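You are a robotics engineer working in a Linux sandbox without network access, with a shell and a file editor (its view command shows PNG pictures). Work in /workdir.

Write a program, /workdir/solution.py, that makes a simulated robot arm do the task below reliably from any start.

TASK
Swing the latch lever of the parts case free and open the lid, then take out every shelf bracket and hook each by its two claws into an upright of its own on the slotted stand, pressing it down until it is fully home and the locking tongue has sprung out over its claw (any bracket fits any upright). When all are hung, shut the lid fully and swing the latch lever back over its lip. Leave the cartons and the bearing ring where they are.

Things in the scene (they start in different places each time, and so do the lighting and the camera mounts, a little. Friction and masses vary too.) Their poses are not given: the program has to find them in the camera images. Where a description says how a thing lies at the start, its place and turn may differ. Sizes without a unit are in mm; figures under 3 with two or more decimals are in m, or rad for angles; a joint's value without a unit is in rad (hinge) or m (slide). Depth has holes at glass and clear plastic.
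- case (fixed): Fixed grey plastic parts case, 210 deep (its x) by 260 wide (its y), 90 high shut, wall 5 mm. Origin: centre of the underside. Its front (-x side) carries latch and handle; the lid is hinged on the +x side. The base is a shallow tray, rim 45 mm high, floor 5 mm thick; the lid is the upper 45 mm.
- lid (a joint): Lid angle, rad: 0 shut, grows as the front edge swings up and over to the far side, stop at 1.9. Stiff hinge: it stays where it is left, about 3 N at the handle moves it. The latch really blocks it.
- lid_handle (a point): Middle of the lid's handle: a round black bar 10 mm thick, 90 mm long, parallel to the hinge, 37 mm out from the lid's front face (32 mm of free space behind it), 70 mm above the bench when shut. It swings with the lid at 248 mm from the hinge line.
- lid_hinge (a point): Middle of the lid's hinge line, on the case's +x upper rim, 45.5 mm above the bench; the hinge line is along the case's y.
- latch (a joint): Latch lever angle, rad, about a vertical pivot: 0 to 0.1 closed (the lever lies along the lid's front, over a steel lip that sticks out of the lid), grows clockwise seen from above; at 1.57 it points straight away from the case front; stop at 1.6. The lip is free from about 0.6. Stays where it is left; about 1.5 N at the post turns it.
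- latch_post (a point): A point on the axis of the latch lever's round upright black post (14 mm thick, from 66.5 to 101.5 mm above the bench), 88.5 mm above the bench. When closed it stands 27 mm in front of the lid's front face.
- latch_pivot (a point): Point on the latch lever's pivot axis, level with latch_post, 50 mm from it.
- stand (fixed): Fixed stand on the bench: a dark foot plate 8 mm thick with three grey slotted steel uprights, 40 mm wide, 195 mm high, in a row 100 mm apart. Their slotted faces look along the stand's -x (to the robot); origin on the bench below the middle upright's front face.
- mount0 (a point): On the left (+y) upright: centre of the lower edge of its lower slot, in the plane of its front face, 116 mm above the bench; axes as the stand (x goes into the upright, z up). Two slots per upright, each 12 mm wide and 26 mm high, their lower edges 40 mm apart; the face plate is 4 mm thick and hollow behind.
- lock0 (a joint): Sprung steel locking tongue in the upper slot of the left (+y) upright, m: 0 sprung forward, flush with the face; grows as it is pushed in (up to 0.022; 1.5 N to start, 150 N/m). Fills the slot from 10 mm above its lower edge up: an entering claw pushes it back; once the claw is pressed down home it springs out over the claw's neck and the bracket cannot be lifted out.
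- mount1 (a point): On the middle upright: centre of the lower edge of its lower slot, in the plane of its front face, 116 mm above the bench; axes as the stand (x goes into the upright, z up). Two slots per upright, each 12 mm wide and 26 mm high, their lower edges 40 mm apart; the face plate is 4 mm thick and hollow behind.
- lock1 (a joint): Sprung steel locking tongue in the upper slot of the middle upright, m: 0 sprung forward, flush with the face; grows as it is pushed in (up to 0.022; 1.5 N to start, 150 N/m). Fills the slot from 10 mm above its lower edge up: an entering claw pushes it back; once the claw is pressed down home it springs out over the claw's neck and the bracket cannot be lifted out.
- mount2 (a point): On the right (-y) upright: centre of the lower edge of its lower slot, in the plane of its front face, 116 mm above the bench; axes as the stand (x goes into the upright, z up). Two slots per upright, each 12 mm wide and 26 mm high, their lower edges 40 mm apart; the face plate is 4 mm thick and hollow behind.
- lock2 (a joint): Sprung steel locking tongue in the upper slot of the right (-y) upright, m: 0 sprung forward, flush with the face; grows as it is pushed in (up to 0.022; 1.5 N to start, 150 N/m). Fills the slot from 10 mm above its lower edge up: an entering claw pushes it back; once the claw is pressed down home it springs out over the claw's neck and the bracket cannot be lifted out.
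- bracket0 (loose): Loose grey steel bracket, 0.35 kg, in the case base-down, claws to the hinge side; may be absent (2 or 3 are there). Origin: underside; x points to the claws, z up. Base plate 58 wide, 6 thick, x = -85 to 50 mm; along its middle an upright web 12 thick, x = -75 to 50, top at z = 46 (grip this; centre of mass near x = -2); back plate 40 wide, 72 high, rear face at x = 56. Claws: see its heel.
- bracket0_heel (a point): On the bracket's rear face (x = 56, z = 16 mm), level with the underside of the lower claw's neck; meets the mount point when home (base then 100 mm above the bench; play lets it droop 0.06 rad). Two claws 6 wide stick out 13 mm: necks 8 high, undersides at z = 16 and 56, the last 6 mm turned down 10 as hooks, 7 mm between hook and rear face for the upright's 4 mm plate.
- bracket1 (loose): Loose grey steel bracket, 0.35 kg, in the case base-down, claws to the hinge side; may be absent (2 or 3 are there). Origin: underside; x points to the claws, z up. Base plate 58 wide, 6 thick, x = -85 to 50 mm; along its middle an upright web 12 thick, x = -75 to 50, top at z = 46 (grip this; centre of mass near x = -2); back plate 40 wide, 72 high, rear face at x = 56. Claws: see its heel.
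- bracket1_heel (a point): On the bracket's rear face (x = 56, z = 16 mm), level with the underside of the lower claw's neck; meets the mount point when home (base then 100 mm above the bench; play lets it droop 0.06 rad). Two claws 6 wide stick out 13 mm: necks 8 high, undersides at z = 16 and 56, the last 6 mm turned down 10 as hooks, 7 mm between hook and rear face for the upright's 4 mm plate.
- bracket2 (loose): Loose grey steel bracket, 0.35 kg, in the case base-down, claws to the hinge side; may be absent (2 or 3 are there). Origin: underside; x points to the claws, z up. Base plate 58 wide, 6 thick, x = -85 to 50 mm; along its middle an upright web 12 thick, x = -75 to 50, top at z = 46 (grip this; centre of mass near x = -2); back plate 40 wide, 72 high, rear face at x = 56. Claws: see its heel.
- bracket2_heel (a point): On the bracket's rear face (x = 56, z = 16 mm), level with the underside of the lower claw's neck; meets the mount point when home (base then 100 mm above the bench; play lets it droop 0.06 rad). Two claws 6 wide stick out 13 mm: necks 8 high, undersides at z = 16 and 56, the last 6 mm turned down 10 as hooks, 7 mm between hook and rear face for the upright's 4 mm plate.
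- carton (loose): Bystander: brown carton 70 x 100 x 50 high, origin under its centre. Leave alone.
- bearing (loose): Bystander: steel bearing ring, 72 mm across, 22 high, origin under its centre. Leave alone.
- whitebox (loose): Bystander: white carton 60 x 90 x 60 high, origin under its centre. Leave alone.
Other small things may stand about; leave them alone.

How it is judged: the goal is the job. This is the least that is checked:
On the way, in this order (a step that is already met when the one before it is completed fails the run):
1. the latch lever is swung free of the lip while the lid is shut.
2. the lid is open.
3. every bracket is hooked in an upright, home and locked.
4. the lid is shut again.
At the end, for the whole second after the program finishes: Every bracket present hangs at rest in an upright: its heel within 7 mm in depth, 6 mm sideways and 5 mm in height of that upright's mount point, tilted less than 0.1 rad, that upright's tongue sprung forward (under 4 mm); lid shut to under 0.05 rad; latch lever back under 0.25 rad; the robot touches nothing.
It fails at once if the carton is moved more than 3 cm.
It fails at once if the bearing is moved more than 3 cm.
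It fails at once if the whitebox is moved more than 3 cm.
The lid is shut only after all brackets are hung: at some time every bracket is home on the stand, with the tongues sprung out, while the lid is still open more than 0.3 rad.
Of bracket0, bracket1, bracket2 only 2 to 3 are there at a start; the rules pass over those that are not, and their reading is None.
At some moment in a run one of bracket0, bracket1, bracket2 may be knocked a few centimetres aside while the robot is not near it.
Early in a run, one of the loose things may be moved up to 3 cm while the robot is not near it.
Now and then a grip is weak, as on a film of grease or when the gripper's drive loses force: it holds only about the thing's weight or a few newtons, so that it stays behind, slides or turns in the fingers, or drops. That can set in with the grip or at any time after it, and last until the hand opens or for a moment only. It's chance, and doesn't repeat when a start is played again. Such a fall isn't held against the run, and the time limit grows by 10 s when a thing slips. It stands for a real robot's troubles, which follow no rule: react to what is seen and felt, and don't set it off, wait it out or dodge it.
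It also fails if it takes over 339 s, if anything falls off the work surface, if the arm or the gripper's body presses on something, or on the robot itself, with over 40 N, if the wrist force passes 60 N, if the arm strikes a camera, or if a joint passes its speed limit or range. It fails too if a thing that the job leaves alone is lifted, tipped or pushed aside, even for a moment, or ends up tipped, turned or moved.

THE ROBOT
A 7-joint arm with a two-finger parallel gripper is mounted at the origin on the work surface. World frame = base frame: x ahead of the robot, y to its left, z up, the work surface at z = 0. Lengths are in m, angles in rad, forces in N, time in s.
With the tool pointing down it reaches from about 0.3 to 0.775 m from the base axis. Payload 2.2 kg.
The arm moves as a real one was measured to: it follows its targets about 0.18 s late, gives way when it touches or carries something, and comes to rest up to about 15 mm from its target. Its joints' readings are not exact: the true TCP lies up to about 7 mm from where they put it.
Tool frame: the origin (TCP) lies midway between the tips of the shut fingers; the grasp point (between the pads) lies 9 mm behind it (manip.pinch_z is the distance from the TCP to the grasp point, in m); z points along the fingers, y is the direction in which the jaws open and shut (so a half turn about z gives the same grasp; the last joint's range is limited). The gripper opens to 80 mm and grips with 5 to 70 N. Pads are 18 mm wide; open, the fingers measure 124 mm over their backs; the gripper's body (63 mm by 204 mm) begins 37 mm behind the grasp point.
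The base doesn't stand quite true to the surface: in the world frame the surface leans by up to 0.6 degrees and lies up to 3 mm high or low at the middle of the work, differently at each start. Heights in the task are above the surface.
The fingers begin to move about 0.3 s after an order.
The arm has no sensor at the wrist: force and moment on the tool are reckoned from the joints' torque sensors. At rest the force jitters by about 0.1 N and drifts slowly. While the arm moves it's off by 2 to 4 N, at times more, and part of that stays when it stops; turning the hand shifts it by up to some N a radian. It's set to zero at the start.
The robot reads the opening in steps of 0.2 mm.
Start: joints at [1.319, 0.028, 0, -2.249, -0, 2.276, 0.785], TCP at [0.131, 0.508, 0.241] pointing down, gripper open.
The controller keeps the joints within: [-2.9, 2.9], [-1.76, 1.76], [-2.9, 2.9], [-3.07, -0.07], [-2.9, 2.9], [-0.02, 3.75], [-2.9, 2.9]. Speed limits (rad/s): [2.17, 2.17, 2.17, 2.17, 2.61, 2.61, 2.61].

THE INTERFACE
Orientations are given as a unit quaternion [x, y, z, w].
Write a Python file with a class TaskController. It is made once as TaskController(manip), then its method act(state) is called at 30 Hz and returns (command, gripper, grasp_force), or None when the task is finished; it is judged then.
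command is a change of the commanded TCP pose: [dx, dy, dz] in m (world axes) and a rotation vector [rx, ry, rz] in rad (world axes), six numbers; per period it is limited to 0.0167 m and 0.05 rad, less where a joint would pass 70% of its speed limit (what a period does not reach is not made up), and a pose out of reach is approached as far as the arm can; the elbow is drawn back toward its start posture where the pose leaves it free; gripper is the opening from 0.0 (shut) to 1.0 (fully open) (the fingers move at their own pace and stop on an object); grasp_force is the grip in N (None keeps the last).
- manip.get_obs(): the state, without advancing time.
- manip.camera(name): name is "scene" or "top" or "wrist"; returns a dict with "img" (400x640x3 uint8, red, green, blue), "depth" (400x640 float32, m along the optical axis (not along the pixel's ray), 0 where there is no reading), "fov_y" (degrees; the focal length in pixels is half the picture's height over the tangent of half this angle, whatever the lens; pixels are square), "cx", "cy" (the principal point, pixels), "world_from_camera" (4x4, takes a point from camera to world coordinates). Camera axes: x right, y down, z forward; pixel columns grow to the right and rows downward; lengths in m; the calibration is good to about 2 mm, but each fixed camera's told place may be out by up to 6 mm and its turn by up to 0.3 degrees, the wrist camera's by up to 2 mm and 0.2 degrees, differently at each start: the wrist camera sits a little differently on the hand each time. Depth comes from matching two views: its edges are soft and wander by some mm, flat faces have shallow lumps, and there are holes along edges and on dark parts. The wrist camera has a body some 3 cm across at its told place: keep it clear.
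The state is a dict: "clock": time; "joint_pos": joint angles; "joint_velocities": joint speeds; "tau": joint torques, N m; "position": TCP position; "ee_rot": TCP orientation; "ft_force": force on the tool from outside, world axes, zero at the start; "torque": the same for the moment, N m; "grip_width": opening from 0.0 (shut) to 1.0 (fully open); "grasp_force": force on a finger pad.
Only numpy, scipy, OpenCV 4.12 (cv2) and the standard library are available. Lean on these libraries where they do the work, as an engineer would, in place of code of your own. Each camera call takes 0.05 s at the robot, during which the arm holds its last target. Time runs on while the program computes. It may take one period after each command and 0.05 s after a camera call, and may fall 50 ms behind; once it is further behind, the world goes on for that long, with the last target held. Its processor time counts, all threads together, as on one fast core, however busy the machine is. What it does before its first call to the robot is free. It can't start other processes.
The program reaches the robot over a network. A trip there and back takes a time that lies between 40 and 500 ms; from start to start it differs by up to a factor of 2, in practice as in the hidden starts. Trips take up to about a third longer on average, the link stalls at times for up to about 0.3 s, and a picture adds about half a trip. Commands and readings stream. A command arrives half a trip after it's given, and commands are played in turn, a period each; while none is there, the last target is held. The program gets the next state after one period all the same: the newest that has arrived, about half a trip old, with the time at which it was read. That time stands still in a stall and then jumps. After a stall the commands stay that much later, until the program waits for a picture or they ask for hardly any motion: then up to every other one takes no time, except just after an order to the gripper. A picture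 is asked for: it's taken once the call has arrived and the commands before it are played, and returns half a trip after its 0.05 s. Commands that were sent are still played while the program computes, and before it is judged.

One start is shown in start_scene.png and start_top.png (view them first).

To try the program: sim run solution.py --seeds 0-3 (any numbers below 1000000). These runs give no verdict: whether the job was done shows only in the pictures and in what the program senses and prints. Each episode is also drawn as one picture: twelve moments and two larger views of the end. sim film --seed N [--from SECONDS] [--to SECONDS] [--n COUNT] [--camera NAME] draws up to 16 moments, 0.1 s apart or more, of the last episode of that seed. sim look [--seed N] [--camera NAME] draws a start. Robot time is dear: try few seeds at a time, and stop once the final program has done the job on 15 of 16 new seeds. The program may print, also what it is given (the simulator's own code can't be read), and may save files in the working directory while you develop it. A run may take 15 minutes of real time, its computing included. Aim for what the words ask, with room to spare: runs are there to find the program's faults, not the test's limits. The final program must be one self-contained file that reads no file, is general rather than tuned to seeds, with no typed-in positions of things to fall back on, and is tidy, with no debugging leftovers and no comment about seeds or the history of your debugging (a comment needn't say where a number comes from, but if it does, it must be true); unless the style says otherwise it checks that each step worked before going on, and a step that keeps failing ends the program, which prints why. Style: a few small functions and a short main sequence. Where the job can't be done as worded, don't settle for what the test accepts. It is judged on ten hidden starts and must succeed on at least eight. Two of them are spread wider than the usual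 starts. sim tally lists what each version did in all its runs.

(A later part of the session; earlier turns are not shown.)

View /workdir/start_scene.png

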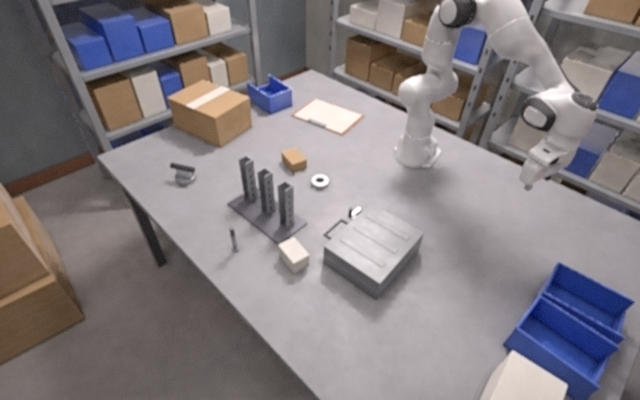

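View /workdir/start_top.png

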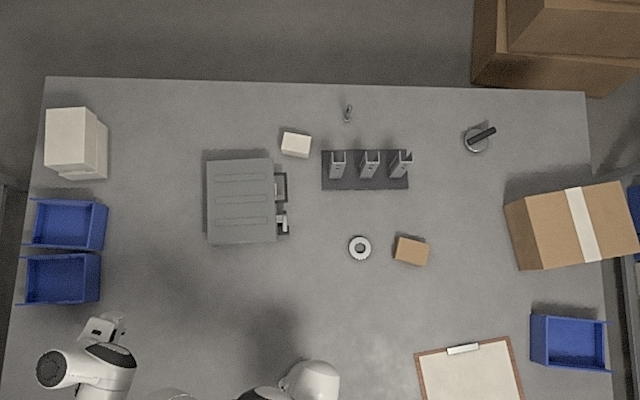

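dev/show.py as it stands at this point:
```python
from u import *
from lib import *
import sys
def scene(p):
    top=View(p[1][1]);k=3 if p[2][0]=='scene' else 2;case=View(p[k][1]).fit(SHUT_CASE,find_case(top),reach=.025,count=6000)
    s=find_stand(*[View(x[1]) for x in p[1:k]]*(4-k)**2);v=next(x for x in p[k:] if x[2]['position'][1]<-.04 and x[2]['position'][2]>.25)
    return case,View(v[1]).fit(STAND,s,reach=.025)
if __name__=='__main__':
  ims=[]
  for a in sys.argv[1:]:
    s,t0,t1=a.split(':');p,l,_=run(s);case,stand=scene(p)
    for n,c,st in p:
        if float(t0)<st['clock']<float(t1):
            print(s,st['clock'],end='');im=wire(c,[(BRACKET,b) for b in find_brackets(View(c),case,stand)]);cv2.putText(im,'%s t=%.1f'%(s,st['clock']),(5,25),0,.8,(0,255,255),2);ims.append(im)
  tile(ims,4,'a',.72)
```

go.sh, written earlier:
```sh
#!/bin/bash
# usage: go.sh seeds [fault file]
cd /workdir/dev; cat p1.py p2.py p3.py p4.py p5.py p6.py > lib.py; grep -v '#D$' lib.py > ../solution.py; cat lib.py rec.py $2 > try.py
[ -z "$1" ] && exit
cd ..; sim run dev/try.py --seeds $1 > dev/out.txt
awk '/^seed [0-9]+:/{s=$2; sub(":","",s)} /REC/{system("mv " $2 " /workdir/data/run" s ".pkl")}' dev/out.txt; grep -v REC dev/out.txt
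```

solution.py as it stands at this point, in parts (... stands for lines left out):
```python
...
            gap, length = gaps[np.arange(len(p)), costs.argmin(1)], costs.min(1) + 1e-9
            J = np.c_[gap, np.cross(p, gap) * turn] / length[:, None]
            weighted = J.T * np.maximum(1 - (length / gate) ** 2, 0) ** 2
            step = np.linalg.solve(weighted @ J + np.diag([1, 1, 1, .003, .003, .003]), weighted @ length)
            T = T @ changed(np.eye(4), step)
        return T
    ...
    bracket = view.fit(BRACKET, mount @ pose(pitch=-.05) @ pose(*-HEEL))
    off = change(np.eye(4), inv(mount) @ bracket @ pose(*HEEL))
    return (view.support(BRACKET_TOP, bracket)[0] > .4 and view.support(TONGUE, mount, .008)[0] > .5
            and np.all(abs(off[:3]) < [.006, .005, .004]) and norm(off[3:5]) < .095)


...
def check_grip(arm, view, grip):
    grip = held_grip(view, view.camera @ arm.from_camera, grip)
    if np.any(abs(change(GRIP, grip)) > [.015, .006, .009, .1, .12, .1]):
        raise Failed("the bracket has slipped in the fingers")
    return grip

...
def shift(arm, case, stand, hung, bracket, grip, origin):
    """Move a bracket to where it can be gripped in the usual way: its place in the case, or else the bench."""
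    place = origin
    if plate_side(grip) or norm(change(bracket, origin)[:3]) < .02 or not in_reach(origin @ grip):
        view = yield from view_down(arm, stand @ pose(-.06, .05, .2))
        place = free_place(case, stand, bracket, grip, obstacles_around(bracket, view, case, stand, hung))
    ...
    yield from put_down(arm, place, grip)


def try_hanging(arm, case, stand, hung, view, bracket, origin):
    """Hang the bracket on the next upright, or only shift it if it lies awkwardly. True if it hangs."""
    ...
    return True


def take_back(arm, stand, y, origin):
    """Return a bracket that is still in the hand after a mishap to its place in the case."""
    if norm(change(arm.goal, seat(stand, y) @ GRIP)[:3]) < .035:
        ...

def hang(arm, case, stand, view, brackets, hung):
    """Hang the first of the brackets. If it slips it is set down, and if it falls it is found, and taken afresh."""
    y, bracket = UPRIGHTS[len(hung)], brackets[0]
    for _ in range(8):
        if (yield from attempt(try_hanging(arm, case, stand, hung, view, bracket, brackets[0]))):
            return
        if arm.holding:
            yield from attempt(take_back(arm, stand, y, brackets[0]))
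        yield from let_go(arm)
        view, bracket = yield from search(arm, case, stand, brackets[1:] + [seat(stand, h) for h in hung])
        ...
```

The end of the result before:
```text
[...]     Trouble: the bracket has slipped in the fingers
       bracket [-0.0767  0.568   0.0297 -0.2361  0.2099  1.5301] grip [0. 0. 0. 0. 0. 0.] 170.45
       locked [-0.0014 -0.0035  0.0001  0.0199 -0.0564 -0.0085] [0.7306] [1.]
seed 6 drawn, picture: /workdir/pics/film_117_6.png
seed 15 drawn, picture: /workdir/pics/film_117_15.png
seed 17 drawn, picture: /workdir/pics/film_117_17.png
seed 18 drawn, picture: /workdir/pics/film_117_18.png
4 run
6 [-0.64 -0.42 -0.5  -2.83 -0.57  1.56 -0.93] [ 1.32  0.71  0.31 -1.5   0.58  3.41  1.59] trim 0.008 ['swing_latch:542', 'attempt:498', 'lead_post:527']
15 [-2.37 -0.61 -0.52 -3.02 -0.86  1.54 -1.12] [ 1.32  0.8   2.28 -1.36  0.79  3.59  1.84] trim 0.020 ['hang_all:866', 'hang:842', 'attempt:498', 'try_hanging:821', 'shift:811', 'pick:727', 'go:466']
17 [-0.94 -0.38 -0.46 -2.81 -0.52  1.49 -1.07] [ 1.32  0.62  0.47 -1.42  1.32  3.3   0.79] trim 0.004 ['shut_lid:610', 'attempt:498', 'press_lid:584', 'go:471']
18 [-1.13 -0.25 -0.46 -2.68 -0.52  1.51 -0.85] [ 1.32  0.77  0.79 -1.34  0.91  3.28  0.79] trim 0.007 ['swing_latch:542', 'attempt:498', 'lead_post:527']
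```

```bash
cd /workdir/dev; grep -B4 "slipped in the" out.txt; python3 -c "
from show import *
p,l,_=run(18);case,stand=scene(p);ims=[]
ins=[b[0]['clock'] for a,b in zip(l,l[1:]) if any('inspect' in n for n in a[4]) and not any('inspect' in n for n in b[4])]
for t,y in zip(ins,UPRIGHTS):
    c=min(p,key=lambda x:abs(x[2]['clock']-t))[1];v=View(c);s=v.fit(STAND,stand);b=v.fit(BRACKET,seat(s,y));print(change(seat(s,y),b));ims.append(wire(c,[(BRACKET,b)]))
ims+=[c['img'][...,::-1] for n,c,st in p if 155<st['clock']<171]
tile(ims,3)"
```

View /workdir/pics/a.png

```text
       fits [0.77 0.22 0.18 0.1  0.19]
       bracket [-0.0795  0.5742  0.0137 -0.007  -0.0188  1.5572] grip [0. 0. 0. 0. 0. 0.] 151.7333
       pick [0.5556] 154.15
       held 0.89 [ 0.0022 -0.0012  0.0094 -0.      0.0242 -0.    ]
    Trouble: the bracket has slipped in the fingers
stand score 121.05571
[ 0.0002 -0.0027 -0.003  -0.005  -0.0581  0.0004]
[-0.0002  0.0007 -0.0029  0.0053 -0.0579 -0.0055]
[-0.0005 -0.0001 -0.0028  0.0198 -0.0554 -0.0039]
```

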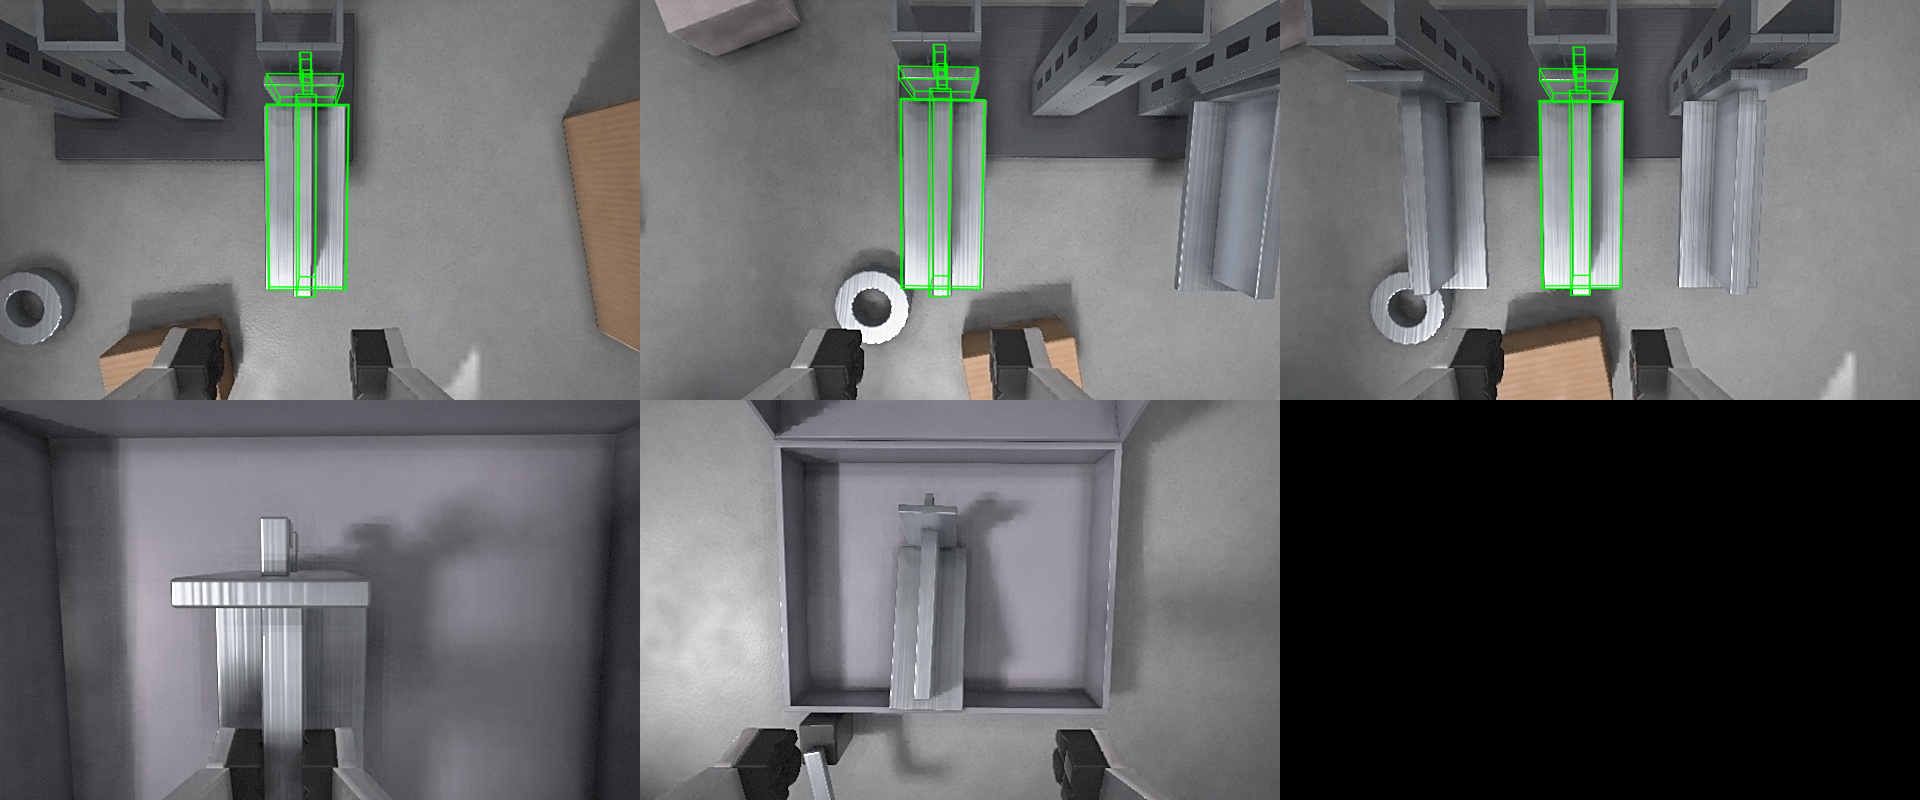

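```bash
cd /workdir/dev; python3 - <<'E'
s=open('p5.py').read()
s=s.replace('''    y, bracket = UPRIGHTS[len(hung)], brackets[0]
''','''    y, bracket = UPRIGHTS[len(hung)], brackets[0]
    lying = inv(case) @ bracket
    origin = case @ pose(.008, np.clip(lying[1, 3], -.08, .08), .005, yaw_of(lying) / 2)      # off the walls
''').replace("bracket, brackets[0])","bracket, origin)").replace("stand, y, brackets[0])","stand, y, origin)")
open('p5.py','w').write(s)
E
sed -i 's/np.diag(\[1, 1, 1, .003, .003, .003\])/np.diag([4, 4, 4, .02, .02, .02])/' p1.py; sed -i 's/\[.006, .005, .004\]/[.006, .006, .004]/' p2.py; ./go.sh; wc -l ../solution.py; sed -n 1,400p ../solution.py
```

```bash
cd /workdir; sleep 1; sed -n '401,$p' solution.py; awk 'length>120{print FILENAME": "FNR}' solution.py
```

```text
887 ../solution.py
"""Open the parts case, hang its shelf brackets on the stand, shut and latch the case.

Poses are 4x4 matrices, in m and rad. Things are found by fitting box models to depth pictures.
Whatever moves the robot is a generator that yields one command per control period.
"""
from collections import deque
from itertools import product

import cv2
import numpy as np
from numpy.linalg import inv, norm, pinv
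from scipy import ndimage
from scipy.spatial import cKDTree
from scipy.spatial.transform import Rotation


class Failed(Exception):
    """A step did not have the effect it should have."""


# ---------------------------------------------------------------- geometry

def pose(x=0., y=0., z=0., yaw=0., pitch=0., roll=0.):
    T = np.eye(4)
    T[:3, :3] = Rotation.from_euler("ZYX", [yaw, pitch, roll]).as_matrix()
    T[:3, 3] = x, y, z
    return T


def hand(x, y, z, lean=0.):
    """Grasp point at x, y, z, jaws along y, camera on the +x side, wrist leaning towards -x."""
    return pose(x, y, z, pitch=-lean, roll=np.pi)


def to_world(T, points):
    return np.asarray(points) @ T[:3, :3].T + T[:3, 3]


def to_local(T, points):
    return (points - T[:3, 3]) @ T[:3, :3]


def change(A, B):
    """Shift and rotation vector that lead from pose A to pose B."""
    return np.r_[B[:3, 3] - A[:3, 3], Rotation.from_matrix(B[:3, :3] @ A[:3, :3].T).as_rotvec()]


def changed(T, by):
    T = T.copy()
    T[:3, 3] += by[:3]
    T[:3, :3] = Rotation.from_rotvec(by[3:]).as_matrix() @ T[:3, :3]
    return T


def size(by, lever=.1):
    """The larger of a change's shift and of what its turn makes at the end of a lever."""
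    return max(norm(by[:3]), lever * norm(by[3:]))


def yaw_of(T):
    return np.arctan2(T[1, 0], T[0, 0])


class Model:
    """The faces of some boxes, each box given as (x0, x1, y0, y1, z0, z1) in mm."""

    def __init__(self, *boxes):
        self.boxes = np.reshape(boxes, (-1, 3, 2)) / 1000
        self.faces = np.repeat(self.boxes, 6, axis=0)
        self.normals = np.zeros((len(self.faces), 3))
        for i, face in enumerate(self.faces):
            axis, side = divmod(i % 6, 2)
            face[axis] = face[axis, side]
            self.normals[i, axis] = 2 * side - 1
        self.skin = self.samples(.006)

    def face_samples(self, spacing):
        """For each face, points spread evenly over it."""
        cells = [[np.linspace(a, b, 2 * max(round((b - a) / spacing), 1) + 1)[1::2] for a, b in face]
                 for face in self.faces]
        return [np.array(list(product(*cell))) for cell in cells]

    def samples(self, spacing):
        return np.concatenate(self.face_samples(spacing))

    def distance(self, T, points):
        """Distance of each point from the model at pose T, zero inside."""
        p = to_local(T, points)
        return np.min([norm(p - np.clip(p, *box.T), axis=1) for box in self.boxes], axis=0)


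SHUT_CASE = Model((-105, 105, -130, 130, 0, 90), (-147, -137, -84, 14, 65, 75),
                  (-142, -105, 6, 14, 66, 74), (-142, -105, -84, -76, 66, 74))
TRAY = Model((-100, 100, -125, 125, 0, 5), (-105, -100, -130, 130, 0, 45), (100, 105, -130, 130, 0, 45),
             (-105, 105, -130, -125, 0, 45), (-105, 105, 125, 130, 0, 45))
LID = Model((-105, 105, -130, 130, 45, 90))
LATCH = Model((-190, -105, 55, 112, 30, 102))       # the room that the open lever may take
STAND = Model((-40, 90, -145, 145, 0, 8), *[(0, 34, y - 20, y + 20, 8, 195) for y in (-100, 0, 100)])
BRACKET = Model((-85, 50, -29, 29, 0, 6), (-75, 50, -6, 6, 6, 46), (50, 56, -20, 20, 0, 72),
                (56, 69, -3, 3, 50, 64), (56, 69, -3, 3, 10, 24))
HAND = Model((-32, 32, -102, 102, -110, -37), (-50, 50, -50, 50, -250, -110), (30, 100, -10, 26, -100, -68),
             (-10, 10, -24, 24, -16, 9), (-12, 12, -35, 35, -37, -16))      # body, wrist, camera, fingers
HINGE = np.array([.105, 0, .0455])      # these four in the frame of the shut case
PIVOT = np.array([-.132, .1, .0885])
HANDLE_LEG = (-.121, .01, .071)
HANDLE_BAR = (-.142, -.03, .07)
OPEN = 1.9                              # the lid's stop


def lid_frame(case, angle):
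    return case @ pose(*HINGE, pitch=angle) @ pose(*-HINGE)


def seat(stand, y, gap=0., lift=0.):
    """Pose of a bracket that is by gap in front of, and by lift above, its home on the upright at y."""
    return stand @ pose(-gap, y, .116 + lift) @ pose(*-HEEL)


# ---------------------------------------------------------------- seeing

class View:
    """One depth picture as world points with normals, without the smear along edges."""

    def __init__(self, shot):
        self.camera = shot["world_from_camera"]
        self.depth = np.where(shot["depth"] > 0, shot["depth"], np.nan)
        self.nearest = cv2.erode(np.nan_to_num(self.depth, nan=9.), np.ones((5, 5)))
        self.farthest = cv2.dilate(shot["depth"], np.ones((5, 5)))
        self.focal = len(self.depth) / 2 / np.tan(np.radians(shot["fov_y"]) / 2)
        self.centre = np.array([shot["cx"], shot["cy"]])
        v, u = np.indices(self.depth.shape)[:, ::2, ::2]
        rays = np.dstack([(np.dstack([u, v]) - self.centre) / self.focal, np.ones(u.shape)])
        self.grid = to_world(self.camera, rays * self.depth[::2, ::2, None])
        normals = np.cross(*np.gradient(self.grid, axis=(0, 1)))
        normals /= norm(normals, axis=2, keepdims=True) + 1e-12
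        sight = self.camera[:3, 3] - self.grid
        good = (normals * sight).sum(2) > .17 * norm(sight, axis=2)
        self.points, self.normals = self.grid[good], normals[good]

    def fit(self, model, T, reach=.012, turn=(1, 1, 1), count=2000):
        """Refine pose T by robust ICP on the faces that look at the camera; turn picks the axes it may turn about."""
        near = np.flatnonzero(model.distance(T, self.points) < 1.5 * reach)
        near = near[::len(near) // count + 1]
        points, normals = self.points[near], self.normals[near]
        for gate in np.r_[np.geomspace(reach, .003, 12), [.003] * 4]:
            facing = ((to_local(T, self.camera[:3, 3]) - model.faces.mean(2)) * model.normals).sum(1) > 0
            p = to_local(T, points)
            gaps = p[:, None] - np.clip(p[:, None], model.faces[facing, :, 0], model.faces[facing, :, 1])
            costs = norm(gaps, axis=2) + (normals @ T[:3, :3] @ model.normals[facing].T < .6)
            gap, length = gaps[np.arange(len(p)), costs.argmin(1)], costs.min(1) + 1e-9
            J = np.c_[gap, np.cross(p, gap) * turn] / length[:, None]
            weighted = J.T * np.maximum(1 - (length / gate) ** 2, 0) ** 2
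            step = np.linalg.solve(weighted @ J + np.diag([4, 4, 4, .02, .02, .02]), weighted @ length)
            T = T @ changed(np.eye(4), step)
        return T

    def support(self, samples, poses, tolerance=.003, loose=False):
        """For each pose, the share of the samples that are seen, less those that are seen through.

        If loose, a sample may be two pixels off, as the edges in a depth picture wander."""
        poses = np.float32(inv(self.camera) @ np.reshape(poses, (-1, 4, 4)))
        x, y, z = np.swapaxes(poses[:, :3, :3] @ np.float32(samples.T) + poses[:, :3, 3:], 0, 1)
        u, v = (np.float32(a / np.maximum(z, .01) * self.focal + c) for a, c in zip((x, y), self.centre))
        exact, near, far = (cv2.remap(d, u, v, cv2.INTER_NEAREST) - z
                            for d in (self.depth, self.nearest, self.farthest))
        seen = (near < tolerance) & (far > -tolerance) if loose else abs(exact) < tolerance
        return seen.mean(1) - (near > 2 * tolerance).mean(1)


def bench_heights(view):
    """Height of every pixel above the plane of the bench."""
    p = view.points[(abs(view.points[:, 2]) < .03) & (norm(view.points, axis=1) < .85)]
    for gate in (.012, .008, .006):
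        A = np.c_[p[:, :2], np.ones(len(p))]
        plane = np.linalg.lstsq(A, p[:, 2], rcond=None)[0]
        p = p[abs(A @ plane - p[:, 2]) < gate]
    return view.grid[..., 2] - view.grid[..., :2] @ plane[:2] - plane[2]


def find_case(top):
    """Rough pose of the shut case: a lid-sized slab, its front where handle and latch stick out."""
    height = bench_heights(top)
    slabs = ndimage.binary_opening(ndimage.binary_closing(abs(height - .09) < .018), np.ones((5, 5)))
    fittings, found = top.grid[height > .03], []
    labels, count = ndimage.label(slabs)
    for label in range(1, count + 1):
        p = top.grid[(labels == label) & np.isfinite(height)]
        centre, size, degrees = cv2.minAreaRect(np.float32(p[:, :2]))
        if norm(np.sort(size) - [.21, .26]) < .04:
            for turn in (0, 180):
                T = pose(*centre, np.median(p[:, 2]) - .09, np.radians(degrees + turn + 90 * (size[0] > size[1])))
                found.append((np.sum(Model((-150, -120, -90, 110, 30, 110)).distance(T, fittings) == 0), T))
    if not found:
        raise Failed("the case is not to be seen")
    return max(found, key=lambda f: f[0])[1]


def find_stand(*views):
    """Rough pose of the stand: three tall slim things in a row with nothing tall around them."""
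    p = np.concatenate([view.grid[abs(bench_heights(view) - .16) < .045] for view in views])
    edges = np.arange(-190, 191) * .005
    tall = np.minimum(np.histogram2d(p[:, 0], p[:, 1], [edges[190:], edges])[0], 2).astype(np.float32)
    cells, found = np.moveaxis(np.mgrid[-36:37, -36:37], 0, -1) * .005, []
    for yaw in np.radians(np.arange(-60, 61, 2)):
        x, y = np.moveaxis(abs(cells @ pose(yaw=yaw)[:2, :2]), -1, 0)
        pattern = np.maximum(1 - (np.hypot(x, np.minimum(y, abs(y - .1))) / .034) ** 2, -.6)
        scores = cv2.filter2D(tall, -1, pattern * (x < .07) * (y < .165))
        i, j = np.unravel_index(scores.argmax(), scores.shape)
        found.append((scores[i, j], pose(edges[190 + i] + .0025, edges[j] + .0025, yaw=yaw)))
    score, T = max(found, key=lambda f: f[0])
    if score < 50:
        raise Failed("the stand is not to be seen")
    return T @ pose(x=-.015)


def latch_angle(view, case):
    p = to_local(case, view.points) - PIVOT
    p = p[(abs(p[:, 2] - .012) < .006) & (p[:, 0] < .012) & (abs(norm(p[:, :2], axis=1) - .05) < .011)]
    if len(p) < 8:
        raise Failed("the latch post is not to be seen")
    return np.arctan2(*-np.median(p[:, :2], axis=0))


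def lid_angle(view, case):
    """The angle that puts most points on the lid's top panel."""
    x, y, z = (to_local(case, view.points) - HINGE).T
    nx, _, nz = (view.normals @ case[:3, :3]).T
    radius = np.maximum(np.hypot(x, z), .05)
    angles = np.arctan2(z, -x) - np.arcsin(.0445 / radius)
    angles = angles[(abs(y) < .11) & (z > .037) & (abs(radius - .135) < .065)
                    & (abs(nx * np.sin(angles) + nz * np.cos(angles)) > .9)]
    if len(angles) < 200:
        raise Failed("the lid is not to be seen")
    votes, edges = np.histogram(angles, np.arange(-.1, 2.1, .04))
    return np.median(angles[abs(angles - edges[votes.argmax()] - .02) < .06])


# The top of the back plate is sampled more densely, as it tells the two ends apart.
BACK_PLATE_TOP = Model((50, 56, -18, 18, 72, 72)).samples(.0017)
BRACKET_SKIN = np.r_[BRACKET.skin, BACK_PLATE_TOP]
BRACKET_TOP = np.r_[Model((-10, 40, -4, 4, 46, 46)).samples(.003), BACK_PLATE_TOP]
BRACKET_FACES = BRACKET.face_samples(.005)[:18]         # of base plate, web and back plate
TONGUE = Model((0, 0, -3, 3, 59, 64)).samples(.001)     # the part above a hung bracket, from the mount point
SLIDES = np.array([pose(k * .004, yaw=yaw) for k in range(-20, 21) for yaw in (0, np.pi)])
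SHIFTS = np.array([pose(z=k * .002, pitch=m * .04) for k in range(-6, 7) for m in range(-4, 5)])
HEEL = np.array([.056, 0, .016])


def bracket_guesses(view, points):
    """Take each patch of the points for the top or a side of a web; the likeliest poses first."""
    patches = [pose(-.01, 0, .046), pose(-.01, .006, .03, roll=-np.pi / 2), pose(-.01, -.006, .03, roll=np.pi / 2)]
    turns = np.array([pose(yaw=k * np.pi / 12) @ inv(patch) for k in range(24) for patch in patches])
    tree, guesses = cKDTree(points), []
    for i in np.unique(points // .012, axis=0, return_index=True)[1]:
        near = points[tree.query_ball_point(points[i], .018)]
        if len(near) > 10:
            axes = np.linalg.eigh(np.cov(near.T))[1]
            x, z = axes[:, 2], axes[:, 0] * np.sign(axes[2, 0])
            level = pose(*near.mean(0), yaw=np.arctan2(x[1], x[0]))
            sloped = np.r_[np.c_[x, np.cross(z, x), z, near.mean(0)], level[3:]]
            poses = np.r_[level @ turns, sloped @ turns]
            scores = view.support(BRACKET_SKIN[::7], poses, .005, loose=True)
            guesses.append((scores.max(), poses[scores.argmax()]))
    return [T for score, T in sorted(guesses, key=lambda g: -g[0]) if score > .1]


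def likeness(view, T):
    """How much of base plate, web and back plate is seen as it should be: their mean, from -1 to 1."""
    facing = np.maximum(BRACKET.normals[:18] @ to_local(T, view.camera[:3, 3]), 0)
    areas = facing * [len(face) for face in BRACKET_FACES]
    seen = np.array([view.support(face, T, loose=True) for face in BRACKET_FACES])
    return np.average(seen.reshape(3, 6), axis=1, weights=areas.reshape(3, 6)).mean()


def refine_bracket(view, T):
    """Fit, try it slid along its web, end for end and shifted across, and fit the best of those again."""
    T = view.fit(BRACKET, T, reach=.015, count=700)
    for tries in (SLIDES, SHIFTS):
        T = T @ tries[view.support(BRACKET_SKIN, T @ tries, loose=True).argmax()]
    T = view.fit(BRACKET, T, reach=.006)
    return likeness(view, T), T


def find_brackets(view, case, stand):
    """Poses of the brackets in view, whether base down, tilted or on a side."""
    points = view.points[(view.normals[:, 2] > .6) & (abs(to_local(case, view.points)[:, 2] - .09) < .072)]
    for model, T in ((TRAY, case), (LID, lid_frame(case, OPEN)), (STAND, stand)):
        points = points[model.distance(T, points) > .01]
    guesses, fits, found = bracket_guesses(view, points), [], []
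    while guesses and len(fits) < 12:
        tried, (score, T) = guesses[0], refine_bracket(view, guesses[0])
        fits.append((score, T))
        guesses = [G for G in guesses if norm(change(G, tried) * [1, 1, 1, .05, .05, .05]) > .03
                   and (score < .7 or BRACKET.distance(T, to_world(G, [[-.01, 0, .036]]))[0] > .015)]
    for score, T in sorted(fits, key=lambda f: -f[0]):
        if score > .6 and all(norm(T[:3, 3] - B[:3, 3]) > .045 for B in found):
            found.append(T)
    return found


def held_grip(view, at, grip):
    """Pose of the hand in the frame of the bracket that it holds, given the last known one."""
    bracket = view.fit(BRACKET, at @ inv(grip), reach=.02, turn=(0, 1, 0))
    slid = [bracket @ pose(x) for x in np.arange(-50, 51) * .0005]
    scores = view.support(BRACKET_TOP, slid)
    if scores.max() < .6:
        raise Failed("the bracket has slipped out of place in the fingers")
    return inv(np.mean(np.array(slid)[scores > scores.max() - .05], axis=0)) @ at


def is_locked(view, stand, y):
    """Whether a bracket hangs home on the upright at y, with the tongue flush with the face."""
    mount = view.fit(STAND, stand) @ pose(0, y, .116)
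    bracket = view.fit(BRACKET, mount @ pose(pitch=-.05) @ pose(*-HEEL))
    off = change(np.eye(4), inv(mount) @ bracket @ pose(*HEEL))
    return (view.support(BRACKET_TOP, bracket)[0] > .4 and view.support(TONGUE, mount, .008)[0] > .5
            and np.all(abs(off[:3]) < [.006, .006, .004]) and norm(off[3:5]) < .095)


# ---------------------------------------------------------------- moving

RATE = 30
LAG = 10, 22        # least and most periods from giving a command to reading its effect
ALL, NONE = np.eye(6), np.zeros((6, 6))
LINKS = [pose(x=a, roll=twist * np.pi / 2) @ pose(z=d) for a, d, twist in
         [(0, .333, 0), (0, 0, -1), (0, .316, 1), (.0825, 0, 1), (-.0825, .384, -1), (0, 0, 1), (.088, 0, 1)]]
JOINT_RANGE = [-2.7, -1.2, -.6, -2.92, -2, .3, -1.9], [2.7, 1.6, .6, -.5, 2, 3.65, 2.5]
# The arm as a spring with dry friction in its joints (N m, backwards and forwards).
JOINT_SPRING, FLANGE_SPRING = np.diag([40, 30, 50, 25, 35, 25, 10]), np.diag([400] * 3 + [15] * 3)
FRICTION = .9 * np.array([[-.4, -1.6, -.5, -1.4, -.6, -.35, -.7], [.4, .65, .5, 1.05, 1.1, .48, .38]])


def kinematics(joints, reach=.1034):
    """Pose and Jacobian of the point that lies by reach beyond the flange: by default the grasp point."""
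    T, frames = np.eye(4), []
    for link, turn in zip(LINKS, Rotation.from_rotvec(np.outer(joints, [0, 0, 1])).as_matrix()):
        T = T @ link
        T[:3, :3] = T[:3, :3] @ turn
        frames.append(T[:3, 2:].T)
    axes, origins = np.swapaxes(frames, 0, 1)
    T = T @ pose(z=.107 + reach, yaw=-np.pi / 4)
    return T, np.c_[np.cross(axes, T[:3, 3] - origins), axes].T


def in_reach(at):
    """Whether the hand can take this pose with the elbow up and the joints short of their limits."""
    joints = np.array([np.arctan2(at[1, 3], at[0, 3]), 0, 0, -2.2, 0, 2.2, .8])
    for _ in range(30):
        T, J = kinematics(joints)
        joints = np.clip(joints + .6 * J.T @ np.linalg.solve(J @ J.T + .001 * np.eye(6), change(T, at)), *JOINT_RANGE)
    return norm(change(T, at)) < .005


def glide(path, speed):
    """The pose as a function of time along a path, starting and ending softly, and the time it takes."""
    legs = [change(a, b) for a, b in zip(path, path[1:])]
    ends = np.cumsum([0] + [size(leg, speed / .6) / speed + 1e-4 for leg in legs])
    duration = ends[-1] + .22

    def at_time(t):
        u = min(t / duration, 1)
        place = np.interp(u * u * (3 - 2 * u) * ends[-1], ends, range(len(path)))
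        i = min(int(place), len(legs) - 1)
        return changed(path[i], (place - i) * legs[i])

    return at_time, duration


class Arm:
    """Moves the grasp point. Joint friction and the load are offset, and a slow trim does the rest."""

    def __init__(self, manip):
        self.manip, self.state = manip, manip.get_obs()
        self.to_tcp, self.from_tcp = pose(z=manip.pinch_z), pose(z=-manip.pinch_z)
        self.goals = deque([self.at] * LAG[1], LAG[1])
        self.sent = self.at @ self.to_tcp
        self.trim, self.drag, self.push = np.zeros(6), np.zeros(7), np.zeros(3)
        self.opening, self.squeeze, self.holding = 1., 20., False
        self.from_camera = inv(manip.camera("wrist")["world_from_camera"]) @ self.at

    @property
    def at(self):
        T = np.eye(4)
        T[:3, :3], T[:3, 3] = Rotation.from_quat(self.state["ee_rot"]).as_matrix(), self.state["position"]
        return T @ self.from_tcp

    @property
    def goal(self):
        return self.goals[-1]

    @property
    def width(self):
        return self.state["grip_width"] * .08

    def look(self, camera="wrist"):
        shot = self.manip.camera(camera)
        self.state = self.manip.get_obs()
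        return View(shot)

    def due(self):
```

```text
        """The recent goal that the newest reading should show the hand at."""
        goals = np.array(self.goals)[:-LAG[0]]
        return goals[norm((goals - self.at) * [.1, .1, .1, 1], axis=(1, 2)).argmin()]

    def step(self, goal, trim):
        """One period's command. The matrix trim picks the directions in which errors are trimmed."""
        if self.holding and self.width < .003:
            self.holding, self.push = False, np.zeros(3)
            raise Failed("the bracket is not in the fingers")
        due, error = self.due(), np.zeros(6)
        if size(change(due, goal), .3) < .025:
            error = trim @ change(self.at, due)
            error /= max(1, size(error, .2) / .025)
        force = self.state["ft_force"]
        if force @ error[:3] < -14 * norm(error[:3]):       # never wind up against an obstacle
            error = np.zeros(6)
        if norm(force) > 28:                                # and give way to a hard push
            error = np.r_[force * .001, 0, 0, 0]
        self.trim += error / RATE
        J, flange = kinematics(self.state["joint_pos"])[1], kinematics(self.state["joint_pos"], 0)[1]
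        give = J @ inv(JOINT_SPRING + flange.T @ FLANGE_SPRING @ flange)
        wanted = pinv(J) @ (change(self.goal, goal) + .6 / RATE * error)
        self.drag = np.clip(self.drag + np.clip(wanted / .006, -.15, .15) * np.ptp(FRICTION, axis=0), *FRICTION)
        self.goals.append(goal)
        target = changed(goal, self.trim + give @ (self.drag + self.push @ J[:3])) @ self.to_tcp
        command = change(self.sent, target)
        command /= max(1, size(command, .35) / .014)
        self.sent = changed(self.sent, command)
        return command, self.opening, self.squeeze

    def joint_speed(self, goal):
        """Fastest joint, in rad/s, for a step to the goal: where the arm was read, or where it will be by then."""
        to_joints = pinv(kinematics(self.state["joint_pos"])[1])
        ahead = self.state["joint_pos"] + to_joints @ change(self.goals[-LAG[0]], self.goal)
        return abs(np.r_[to_joints, pinv(kinematics(ahead)[1])] @ change(self.goal, goal)).max() * RATE

    def wait(self, seconds, trim=NONE):
        end = self.state["clock"] + seconds
        while self.state["clock"] < end:
            yield self.step(self.goal, trim)

    def move(self, *path, speed=.2, trim=ALL, limit=25.):
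        """Glide through the poses. Returns False if a force over the limit stopped it.

        Slows down where a joint would be too fast, or the hand is off the path: such commands are lost."""
        at_time, duration = glide([self.goal, *path], speed)
        force, t = self.state["ft_force"], 0
        while t < duration:
            astray = size(trim @ change(self.at, self.due())) > .02
            t += 1 / RATE / np.clip(self.joint_speed(at_time(t + 1 / RATE)) + 5 * astray, 1, 8)
            yield self.step(at_time(t), trim)
            if norm(self.state["ft_force"] - force) > limit:
                for goal in list(self.goals)[:-LAG[0] - 2:-2]:
                    yield self.step(goal, NONE)
                return False
        return True

    def go(self, *path, speed=.2, within=.005):
        """Move through free space and settle at the last pose."""
        if not (yield from self.move(*path, speed=speed)):
            raise Failed("the hand ran into something")
        yield from self.wait(.4, ALL)
        force = self.state["ft_force"]
        for slack in [1] * 20 + [3] * 20:
            if size(change(self.at, self.goal)) < slack * within or norm(self.state["ft_force"] - force) > 10:
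                break
            yield from self.wait(.09, ALL)
        if size(change(self.at, self.goal)) > 3 * within + .003:
            raise Failed("the hand does not get to where it is sent")

    def set_jaws(self, width, force=20.):
        self.opening, self.squeeze = width / .08, force

    def jaws(self, width, force=20.):
        """Open or shut the jaws and wait for them to stop."""
        self.set_jaws(width, force)
        yield from self.wait(.5)
        for _ in range(12):
            before = self.width
            yield from self.wait(.11)
            arrived = abs(self.width - width) < .002 or (width == 0 and self.state["grasp_force"] > .5)
            if arrived and abs(self.width - before) < .0005:
                break

    def travel(self, goal, height, within=.007):
        """Go up to the height, over, and down to the goal."""
        over = [pose(z=max(height - T[2, 3], 0)) @ T for T in (self.goal, goal)]
        yield from self.go(*over, goal, within=within)


def attempt(step):
    """Run a step that may be tried again if it fails: its result, or None."""
    try:
        return (yield from step)
    except Failed as why:
        print("Trouble:", why)


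# ---------------------------------------------------------------- the case

CLEAR = .25         # grasp point height at which the empty hand clears all but the open lid


def at_post(case, angle):
    """The hand on the latch post, leaning away from whatever stands in front of the case."""
    return case @ hand(*PIVOT - [.05 * np.sin(angle), .05 * np.cos(angle), 0], lean=-.3)


def free_angle(case, stand):
    """How far to swing the lever: well off the lip, yet still in reach once the brackets hang."""
    things = np.r_[to_world(stand, STAND.skin), to_world(seat(stand, .1), BRACKET_SKIN)]
    return next((a for a in (1.4, 1.3, 1.2, 1.1, 1) if HAND.distance(at_post(case, a), things).min() > .008), .95)


def lead_post(arm, case, angle, goal):
    """Lead the post along its arc, aiming a little past the goal as the arm gives way."""
    path = [at_post(case, a) for a in np.linspace(angle, goal + .15 * np.sign(goal - angle), 12)]
    arm.set_jaws(.034)
    yield from arm.go(pose(z=.035) @ path[0], within=.003)
    yield from arm.go(path[0], speed=.05, within=.0025)
    yield from arm.jaws(0, 8)
    yield from arm.move(*path, speed=.03, limit=15)
    yield from arm.wait(.6, ALL)
    yield from arm.jaws(.034)
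    yield from arm.move(arm.goal @ pose(z=-.04), speed=.1)


def swing_latch(arm, case, goal, within):
    """Swing the lever until it is seen at the goal. Returns the case's pose as seen from close by."""
    for _ in range(6):
        yield from arm.travel(case @ hand(-.155, .04, .21), .15)
        view = arm.look()
        case = view.fit(SHUT_CASE, case, reach=.008, turn=(0, 0, 0), count=6000)
        angle = latch_angle(view, case)
        if abs(goal - max(angle, 0)) < within:
            return case
        yield from attempt(lead_post(arm, case, angle, goal))
    raise Failed(f"the latch lever stays at {angle:.2f} rad")


def view_lid(arm, case):
    """Look down on the lid from above the handle's sweep: its angle."""
    yield from arm.travel(case @ hand(-.02, 0, .34, lean=.3), .34, within=.01)
    angle = lid_angle(arm.look(), case)
    return angle


def lift_lid(arm, case, angle):
    """Raise the lid a little by a leg of its handle, which keeps the hand's slim side to the stand."""
    path = [lid_frame(case, a) @ hand(*HANDLE_LEG) for a in np.linspace(angle, .7, 8)]
    arm.set_jaws(.028)
    yield from arm.go(path[0] @ pose(z=-.07), path[0] @ pose(z=-.04), within=.002)
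    yield from arm.go(path[0], speed=.035, within=.002)
    yield from arm.jaws(0, 40)
    yield from arm.move(*path, speed=.07, trim=NONE)
    yield from arm.wait(.3)
    yield from arm.jaws(.028)
    yield from arm.move(arm.goal @ pose(z=-.05), speed=.1)


def push_lid(arm, case, angle, goal):
    """Push the handle's bar along its arc with the side of the shut fingers."""
    side = np.sign(goal - angle)
    bars = [to_world(lid_frame(np.eye(4), a), HANDLE_BAR) for a in np.linspace(angle - .06 * side, goal, 16)]
    path = [case @ hand(*bar, lean=.35) @ pose(x=-.014 * side, z=.008) for bar in bars]
    arm.set_jaws(0)
    yield from arm.travel(pose(z=.04) @ path[0], .34)
    yield from arm.go(path[0], speed=.06)
    yield from arm.move(*path, speed=.08, trim=NONE, limit=18)
    yield from arm.wait(.4)
    yield from arm.move(arm.goal @ pose(x=-.008 * side), arm.goal @ pose(x=-.008 * side, z=-.04), speed=.08)


def press_lid(arm, case, angle):
    """Press the lid down with the fingertips until it meets the rim."""
    tips = [to_world(lid_frame(np.eye(4), a), (-.085, 0, .099)) for a in np.linspace(angle + .15, .02, 8)]
    arm.set_jaws(0)
    yield from arm.go(case @ hand(*tips[0]))
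    yield from arm.move(*[case @ hand(*tip) for tip in tips], speed=.06, trim=NONE, limit=15)
    yield from arm.move(pose(z=-.025) @ arm.goal, speed=.015, trim=NONE, limit=10)


def open_lid(arm, case):
    angle = 0
    for _ in range(7):
        if angle < .5:
            yield from attempt(lift_lid(arm, case, angle))
        else:
            yield from attempt(push_lid(arm, case, angle, OPEN + .03))
        angle = yield from view_lid(arm, case)
        if angle > 1.75:
            return
    raise Failed(f"the lid opens only to {angle:.2f} rad")


def shut_lid(arm, case):
    for _ in range(7):
        angle = yield from view_lid(arm, case)
        if angle < .03:
            return
        if angle > .75:
            yield from attempt(push_lid(arm, case, angle + .03, .5))
        else:
            yield from attempt(press_lid(arm, case, angle))
    raise Failed(f"the lid stays open by {angle:.2f} rad")


# ---------------------------------------------------------------- the brackets

GRIP = hand(-.002, 0, .033, lean=.3)    # on the web, above the centre of mass
UPRIGHTS = -.1, .1, 0                   # outer ones first, so that there is room to pick up a fallen bracket
WEIGHT = np.array([0, 0, 3.4])
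ENTRY = .014                            # height above home at which the claws are centred in the slots


def along(T, *axes):
    """Trim matrix for some of the axes of a frame: 0 to 2 are shifts, 3 to 5 are turns."""
    B = np.kron(np.eye(2), T[:3, :3])[:, axes]
    return B @ B.T


def obstacles_around(bracket, view, case, stand, hung):
    """Points on everything but this bracket: those in view below the fingers, and those known to be there."""
    known = [(TRAY, case), (LATCH, case), (LID, lid_frame(case, OPEN)), (STAND, stand)]
    known += [(BRACKET, seat(stand, y)) for y in hung]
    points = np.concatenate([view.points[view.points[:, 2] < .205]] + [to_world(T, m.skin) for m, T in known])
    points = points[np.unique(points // .006, axis=0, return_index=True)[1]]
    return points[BRACKET.distance(bracket, points) > .008]


def reachable(at, obstacles, margin=.002):
    """Whether the hand can come down to this pose without touching an obstacle."""
    near = obstacles[norm(obstacles[:, :2] - at[:2, 3], axis=1) < .22]
    return (at[2, 2] < -.7
            and all(np.sum(HAND.distance(pose(z=z) @ at, near) < margin) < 3 for z in np.arange(7) * .03)
            and in_reach(at))


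def choose_grip(bracket, obstacles):
    """The usual grip if there is room, else another on the web or, lying on a side, on the base plate."""
    side = np.sign(bracket[2, 1])
    holds = [pose(z=.033), pose(0, .02 * side, .003, roll=-side * np.pi / 2)]
    for hold, x, lean, yaw in product(holds, (-.002, -.035, .025, -.065), (.3, 0, .5, -.3, .7), (0, np.pi)):
        grip = hold @ pose(x, yaw=yaw) @ hand(0, 0, 0, lean)
        if reachable(bracket @ grip, obstacles):
            return grip
    raise Failed("the bracket lies where the hand can't get at it")


def plate_side(grip):
    """Which edge of the base plate a grip holds: 1 or -1 along the bracket's y, or 0 if it holds the web."""
    return -round(grip[1, 2])


def free_place(case, stand, bracket, grip, obstacles):
    """Bare bench to set a bracket on. Held by its base plate, it is stood on an edge, tipped past its balance."""
    side = plate_side(grip)
    rest = pose(z=.001 + .022 * abs(side), roll=.96 * side)
    p = to_local(stand, obstacles)
    bench, things = cKDTree(p[abs(p[:, 2]) < .009, :2]), cKDTree(p[p[:, 2] > .014, :2])
    outline = Model((-85, 69, -30, 30, 0, 0)).samples(.02)
    shifts = sorted(product(np.arange(-12, 13) * .03, repeat=2), key=norm)
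    for margin, shift, yaw in product((.05, .028), shifts, (0, .8, -.8, 1.6)):
        local = pose(*to_local(stand, bracket[:3, 3])[:2] + shift, yaw=yaw)
        under, place = to_world(local, outline), stand @ local
        hands = place @ GRIP, place @ rest @ grip, place @ pose(y=.05 * side) @ rest @ grip
        if (norm(to_world(hands[0], [0, 0, -.2])[:2]) > .34 and to_local(case, place[:3, 3])[0] < -.05
                and things.query(under[:, :2])[0].min() > margin and bench.query(under[:, :2])[0].max() < .02
                and STAND.distance(np.eye(4), under).min() > .015
                and all(reachable(at, obstacles[p[:, 2] > .014], .012) for at in hands)):
            return place @ rest
    raise Failed("there is no room to set the bracket down")


def view_down(arm, place):
    arm.set_jaws(.08)
    yield from arm.travel(place @ hand(-.04, 0, .23, lean=.3), CLEAR)
    return arm.look()


def lookout(case, stand, point):
    """The place to look down on in order to see a point; raised beside the open lid."""
    x, y, _ = to_local(case, point)
    if x > -.08 and abs(y) < .16:
        return case
    return pose(*point[:2] * max(1, .42 / norm(point[:2])), stand[2, 3] + .07 * (x > .02), yaw_of(stand))


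def search(arm, case, stand, others):
    """Look for the bracket that is none of the others, first below the hand, then farther afield."""
    spots = [arm.at[:3, 3], case[:3, 3], *to_world(stand, [(x, y, 0) for x in (-.15, .03) for y in (-.15, .15)])]
    for spot in sorted(spots, key=lambda p: norm((p - spots[0])[:2])):
        for second_look in (False, True):
            view = yield from view_down(arm, lookout(case, stand, spot))
            found = [B for B in find_brackets(view, case, stand)
                     if all(norm(change(B, other)[:3]) > .04 for other in others)]
            if not found:
                break
            if second_look or norm((found[0][:3, 3] - spot)[:2]) < .1:
                return view, found[0]
            spot = found[0][:3, 3]
    raise Failed("the bracket is nowhere to be seen")


def pick(arm, stand, bracket, grip):
    """Take hold of a bracket, after a second look from close by, and raise it a little."""
    arm.set_jaws(.027)
    yield from arm.travel(pose(z=.07) @ bracket @ grip, arm.goal[2, 3])
    if np.allclose(grip, GRIP):
        view = arm.look()
        bracket = view.fit(BRACKET, bracket)
        if view.support(BRACKET_TOP, bracket)[0] < .4:
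            raise Failed("the bracket has moved")
    yield from arm.go(pose(z=.03) @ bracket @ grip, speed=.08, within=.003)
    yield from arm.go(bracket @ grip, speed=.04, within=.002)
    yield from arm.jaws(0, 70)
    arm.holding, arm.push = True, WEIGHT
    caught = STAND.distance(stand, to_world(bracket, [[.066, 0, .055]]))[0] < .005
    raised = pose(z=.012) @ arm.goal
    yield from arm.go(raised, pose(*-.03 * stand[:3, 0] if caught else (0, 0, .02)) @ raised, speed=.05)


def let_go(arm):
    arm.holding, arm.push = False, np.zeros(3)
    yield from arm.jaws(.034)


def put_down(arm, place, grip):
    """Lower the bracket to the place and let go. One that stands on its edge is tipped over on leaving."""
    yield from arm.travel(pose(z=.06) @ place @ grip, CLEAR + .02, within=.003)
    yield from arm.move(place @ grip, speed=.04, limit=9)
    yield from arm.wait(.5)
    yield from let_go(arm)
    aside = .03 * plate_side(grip) * place[:2, 1] / norm(place[:2, 1])
    yield from arm.move(pose(*aside) @ arm.goal, speed=.03, trim=NONE)
    yield from arm.move(arm.goal @ pose(z=-.03), speed=.05)


def check_grip(arm, view, grip):
    grip = held_grip(view, view.camera @ arm.from_camera, grip)
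    if np.any(abs(change(GRIP, grip)) > [.015, .006, .009, .1, .12, .1]):
        raise Failed("the bracket has slipped in the fingers")
    return grip


def carry(arm, stand, y, hung):
    """Bring the bracket in front of its upright, as low as the things on the way allow."""
    grip = check_grip(arm, arm.look(), GRIP)
    x0, y0, _ = to_local(stand, arm.goal[:3, 3])
    lift = .06 if any(min(y, y0 - .12) < h < max(y, y0 + .12) for h in hung) else .025
    if x0 > -.11 and abs(y0) < .24:
        lift = .12
    gap = np.clip(norm(seat(stand, .1)[:2, 3]) - .38, .032, .05)      # less where the elbow would fold up
    via = seat(stand, np.clip(y0, -.2, .2), gap, lift) @ grip
    yield from arm.go(pose(z=via[2, 3] - arm.goal[2, 3]) @ arm.goal, via, seat(stand, y, gap, lift) @ grip,
                      seat(stand, y, min(gap, .042), ENTRY) @ grip, speed=.16, within=.003)
    return grip


def hook(arm, stand, y, grip):
    """Line the claws up with the slots, push them in against the tongue, and press the bracket home."""
    for _ in range(3):
        view = arm.look()
        stand, grip = view.fit(STAND, stand), check_grip(arm, view, grip)
        yield from arm.go(seat(stand, y, .018, ENTRY) @ grip, speed=.025, within=.0012)
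        yield from arm.move(seat(stand, y, -.002, ENTRY) @ grip, speed=.02, trim=along(stand, 1, 2, 3))
        arm.push = WEIGHT + 5 * stand[:3, 0]
        yield from arm.wait(.7)
        view = arm.look()
        at = view.camera @ arm.from_camera
        off = to_local(seat(stand, y), (at @ inv(held_grip(view, at, grip)))[:3, 3])
        if off[0] > -.006:
            yield from arm.move(pose(z=-off[2]) @ arm.goal, speed=.02, trim=NONE)
            arm.push = stand[:3, :3] @ [3, 0, -4]
            yield from arm.wait(.9)
            arm.push = np.zeros(3)
            yield from arm.move(arm.at, trim=NONE)
            yield from arm.wait(.3)
            yield from let_go(arm)
            return
        yield from back_out(arm, stand)
    raise Failed("the claws don't enter the slots")


def back_out(arm, stand):
    arm.push = WEIGHT
    yield from arm.go(pose(*-.032 * stand[:3, 0]) @ arm.goal, speed=.04, within=.003)


def inspect(arm, stand, y):
    arm.set_jaws(.04)
    yield from arm.go(seat(stand, y) @ hand(-.058, 0, .16, lean=.33), speed=.12, within=.007)
    return any(is_locked(arm.look(), stand, y) for _ in range(3))


def shift(arm, case, stand, hung, bracket, grip, origin):
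    """Move a bracket to where it can be gripped in the usual way: its place in the case, or else the bench."""
    place = origin
    if plate_side(grip) or norm(change(bracket, origin)[:3]) < .02 or not in_reach(origin @ grip):
        view = yield from view_down(arm, stand @ pose(-.06, .05, .2))
        place = free_place(case, stand, bracket, grip, obstacles_around(bracket, view, case, stand, hung))
    yield from pick(arm, stand, bracket, grip)
    yield from put_down(arm, place, grip)


def try_hanging(arm, case, stand, hung, view, bracket, origin):
    """Hang the bracket on the next upright, or only shift it if it lies awkwardly. True if it hangs."""
    y = UPRIGHTS[len(hung)]
    grip = choose_grip(bracket, obstacles_around(bracket, view, case, stand, hung))
    if not np.allclose(grip, GRIP):
        yield from shift(arm, case, stand, hung, bracket, grip, origin)
        return False
    yield from pick(arm, stand, bracket, grip)
    grip = yield from carry(arm, stand, y, hung)
    yield from hook(arm, stand, y, grip)
    if not (yield from inspect(arm, stand, y)):
        raise Failed("the bracket is not home and locked")
    return True


def take_back(arm, stand, y, origin):
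    """Return a bracket that is still in the hand after a mishap to its place in the case."""
    if norm(change(arm.goal, seat(stand, y) @ GRIP)[:3]) < .035:
        yield from back_out(arm, stand)
    yield from put_down(arm, origin, GRIP)


def hang(arm, case, stand, view, brackets, hung):
    """Hang the first of the brackets. If it slips it is set down, and if it falls it is found, and taken afresh."""
    y, bracket = UPRIGHTS[len(hung)], brackets[0]
    lying = inv(case) @ bracket
    origin = case @ pose(.008, np.clip(lying[1, 3], -.08, .08), .005, yaw_of(lying) / 2)      # off the walls
    for _ in range(8):
        if (yield from attempt(try_hanging(arm, case, stand, hung, view, bracket, origin))):
            return
        if arm.holding:
            yield from attempt(take_back(arm, stand, y, origin))
        yield from let_go(arm)
        view, bracket = yield from search(arm, case, stand, brackets[1:] + [seat(stand, h) for h in hung])
        if norm(change(bracket, seat(stand, y))[:3]) < .02 and (yield from inspect(arm, stand, y)):
            return
    raise Failed("a bracket could not be hung in eight attempts")


def hang_all(arm, case, stand):
    yield from arm.travel(stand @ hand(-.1, 0, .28, lean=.35), .3)
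    view = arm.look()
    stand, hung = view.fit(STAND, stand, reach=.025), ()
    if view.support(STAND.skin, stand)[0] < .12:
        raise Failed("the stand is not where the fixed cameras saw it")
    for _ in range(7):
        view = yield from view_down(arm, case)
        if np.sum(Model((-88, 88, -113, 113, 20, 90)).distance(case, view.points) == 0) < 40:
            return
        brackets = [B for B in find_brackets(view, case, stand) if norm(change(B, case)[:3]) < .15]
        if brackets and hung != UPRIGHTS:
            yield from hang(arm, case, stand, view, brackets, hung)
            hung = UPRIGHTS[:len(hung) + 1]
    raise Failed("something is left in the case that can't be hung")


# ---------------------------------------------------------------- the job

def job(arm):
    top = arm.look("top")
    case, stand = find_case(top), find_stand(top, arm.look("scene"))
    yield from arm.travel(case @ hand(-.1, 0, .3, lean=.3), CLEAR)
    case = arm.look().fit(SHUT_CASE, case, reach=.025, count=6000)
    front = yield from swing_latch(arm, case, free_angle(case, stand), within=.2)
    yield from open_lid(arm, front)
    yield from hang_all(arm, case, stand)
    yield from shut_lid(arm, case)
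    yield from swing_latch(arm, front, 0, within=.08)


class TaskController:
    def __init__(self, manip):
        self.arm = Arm(manip)
        self.commands = job(self.arm)

    def act(self, state):
        self.arm.state = state
        try:
            return next(self.commands, None)
        except Failed as why:
            print("Stopped:", why)
            return None
```

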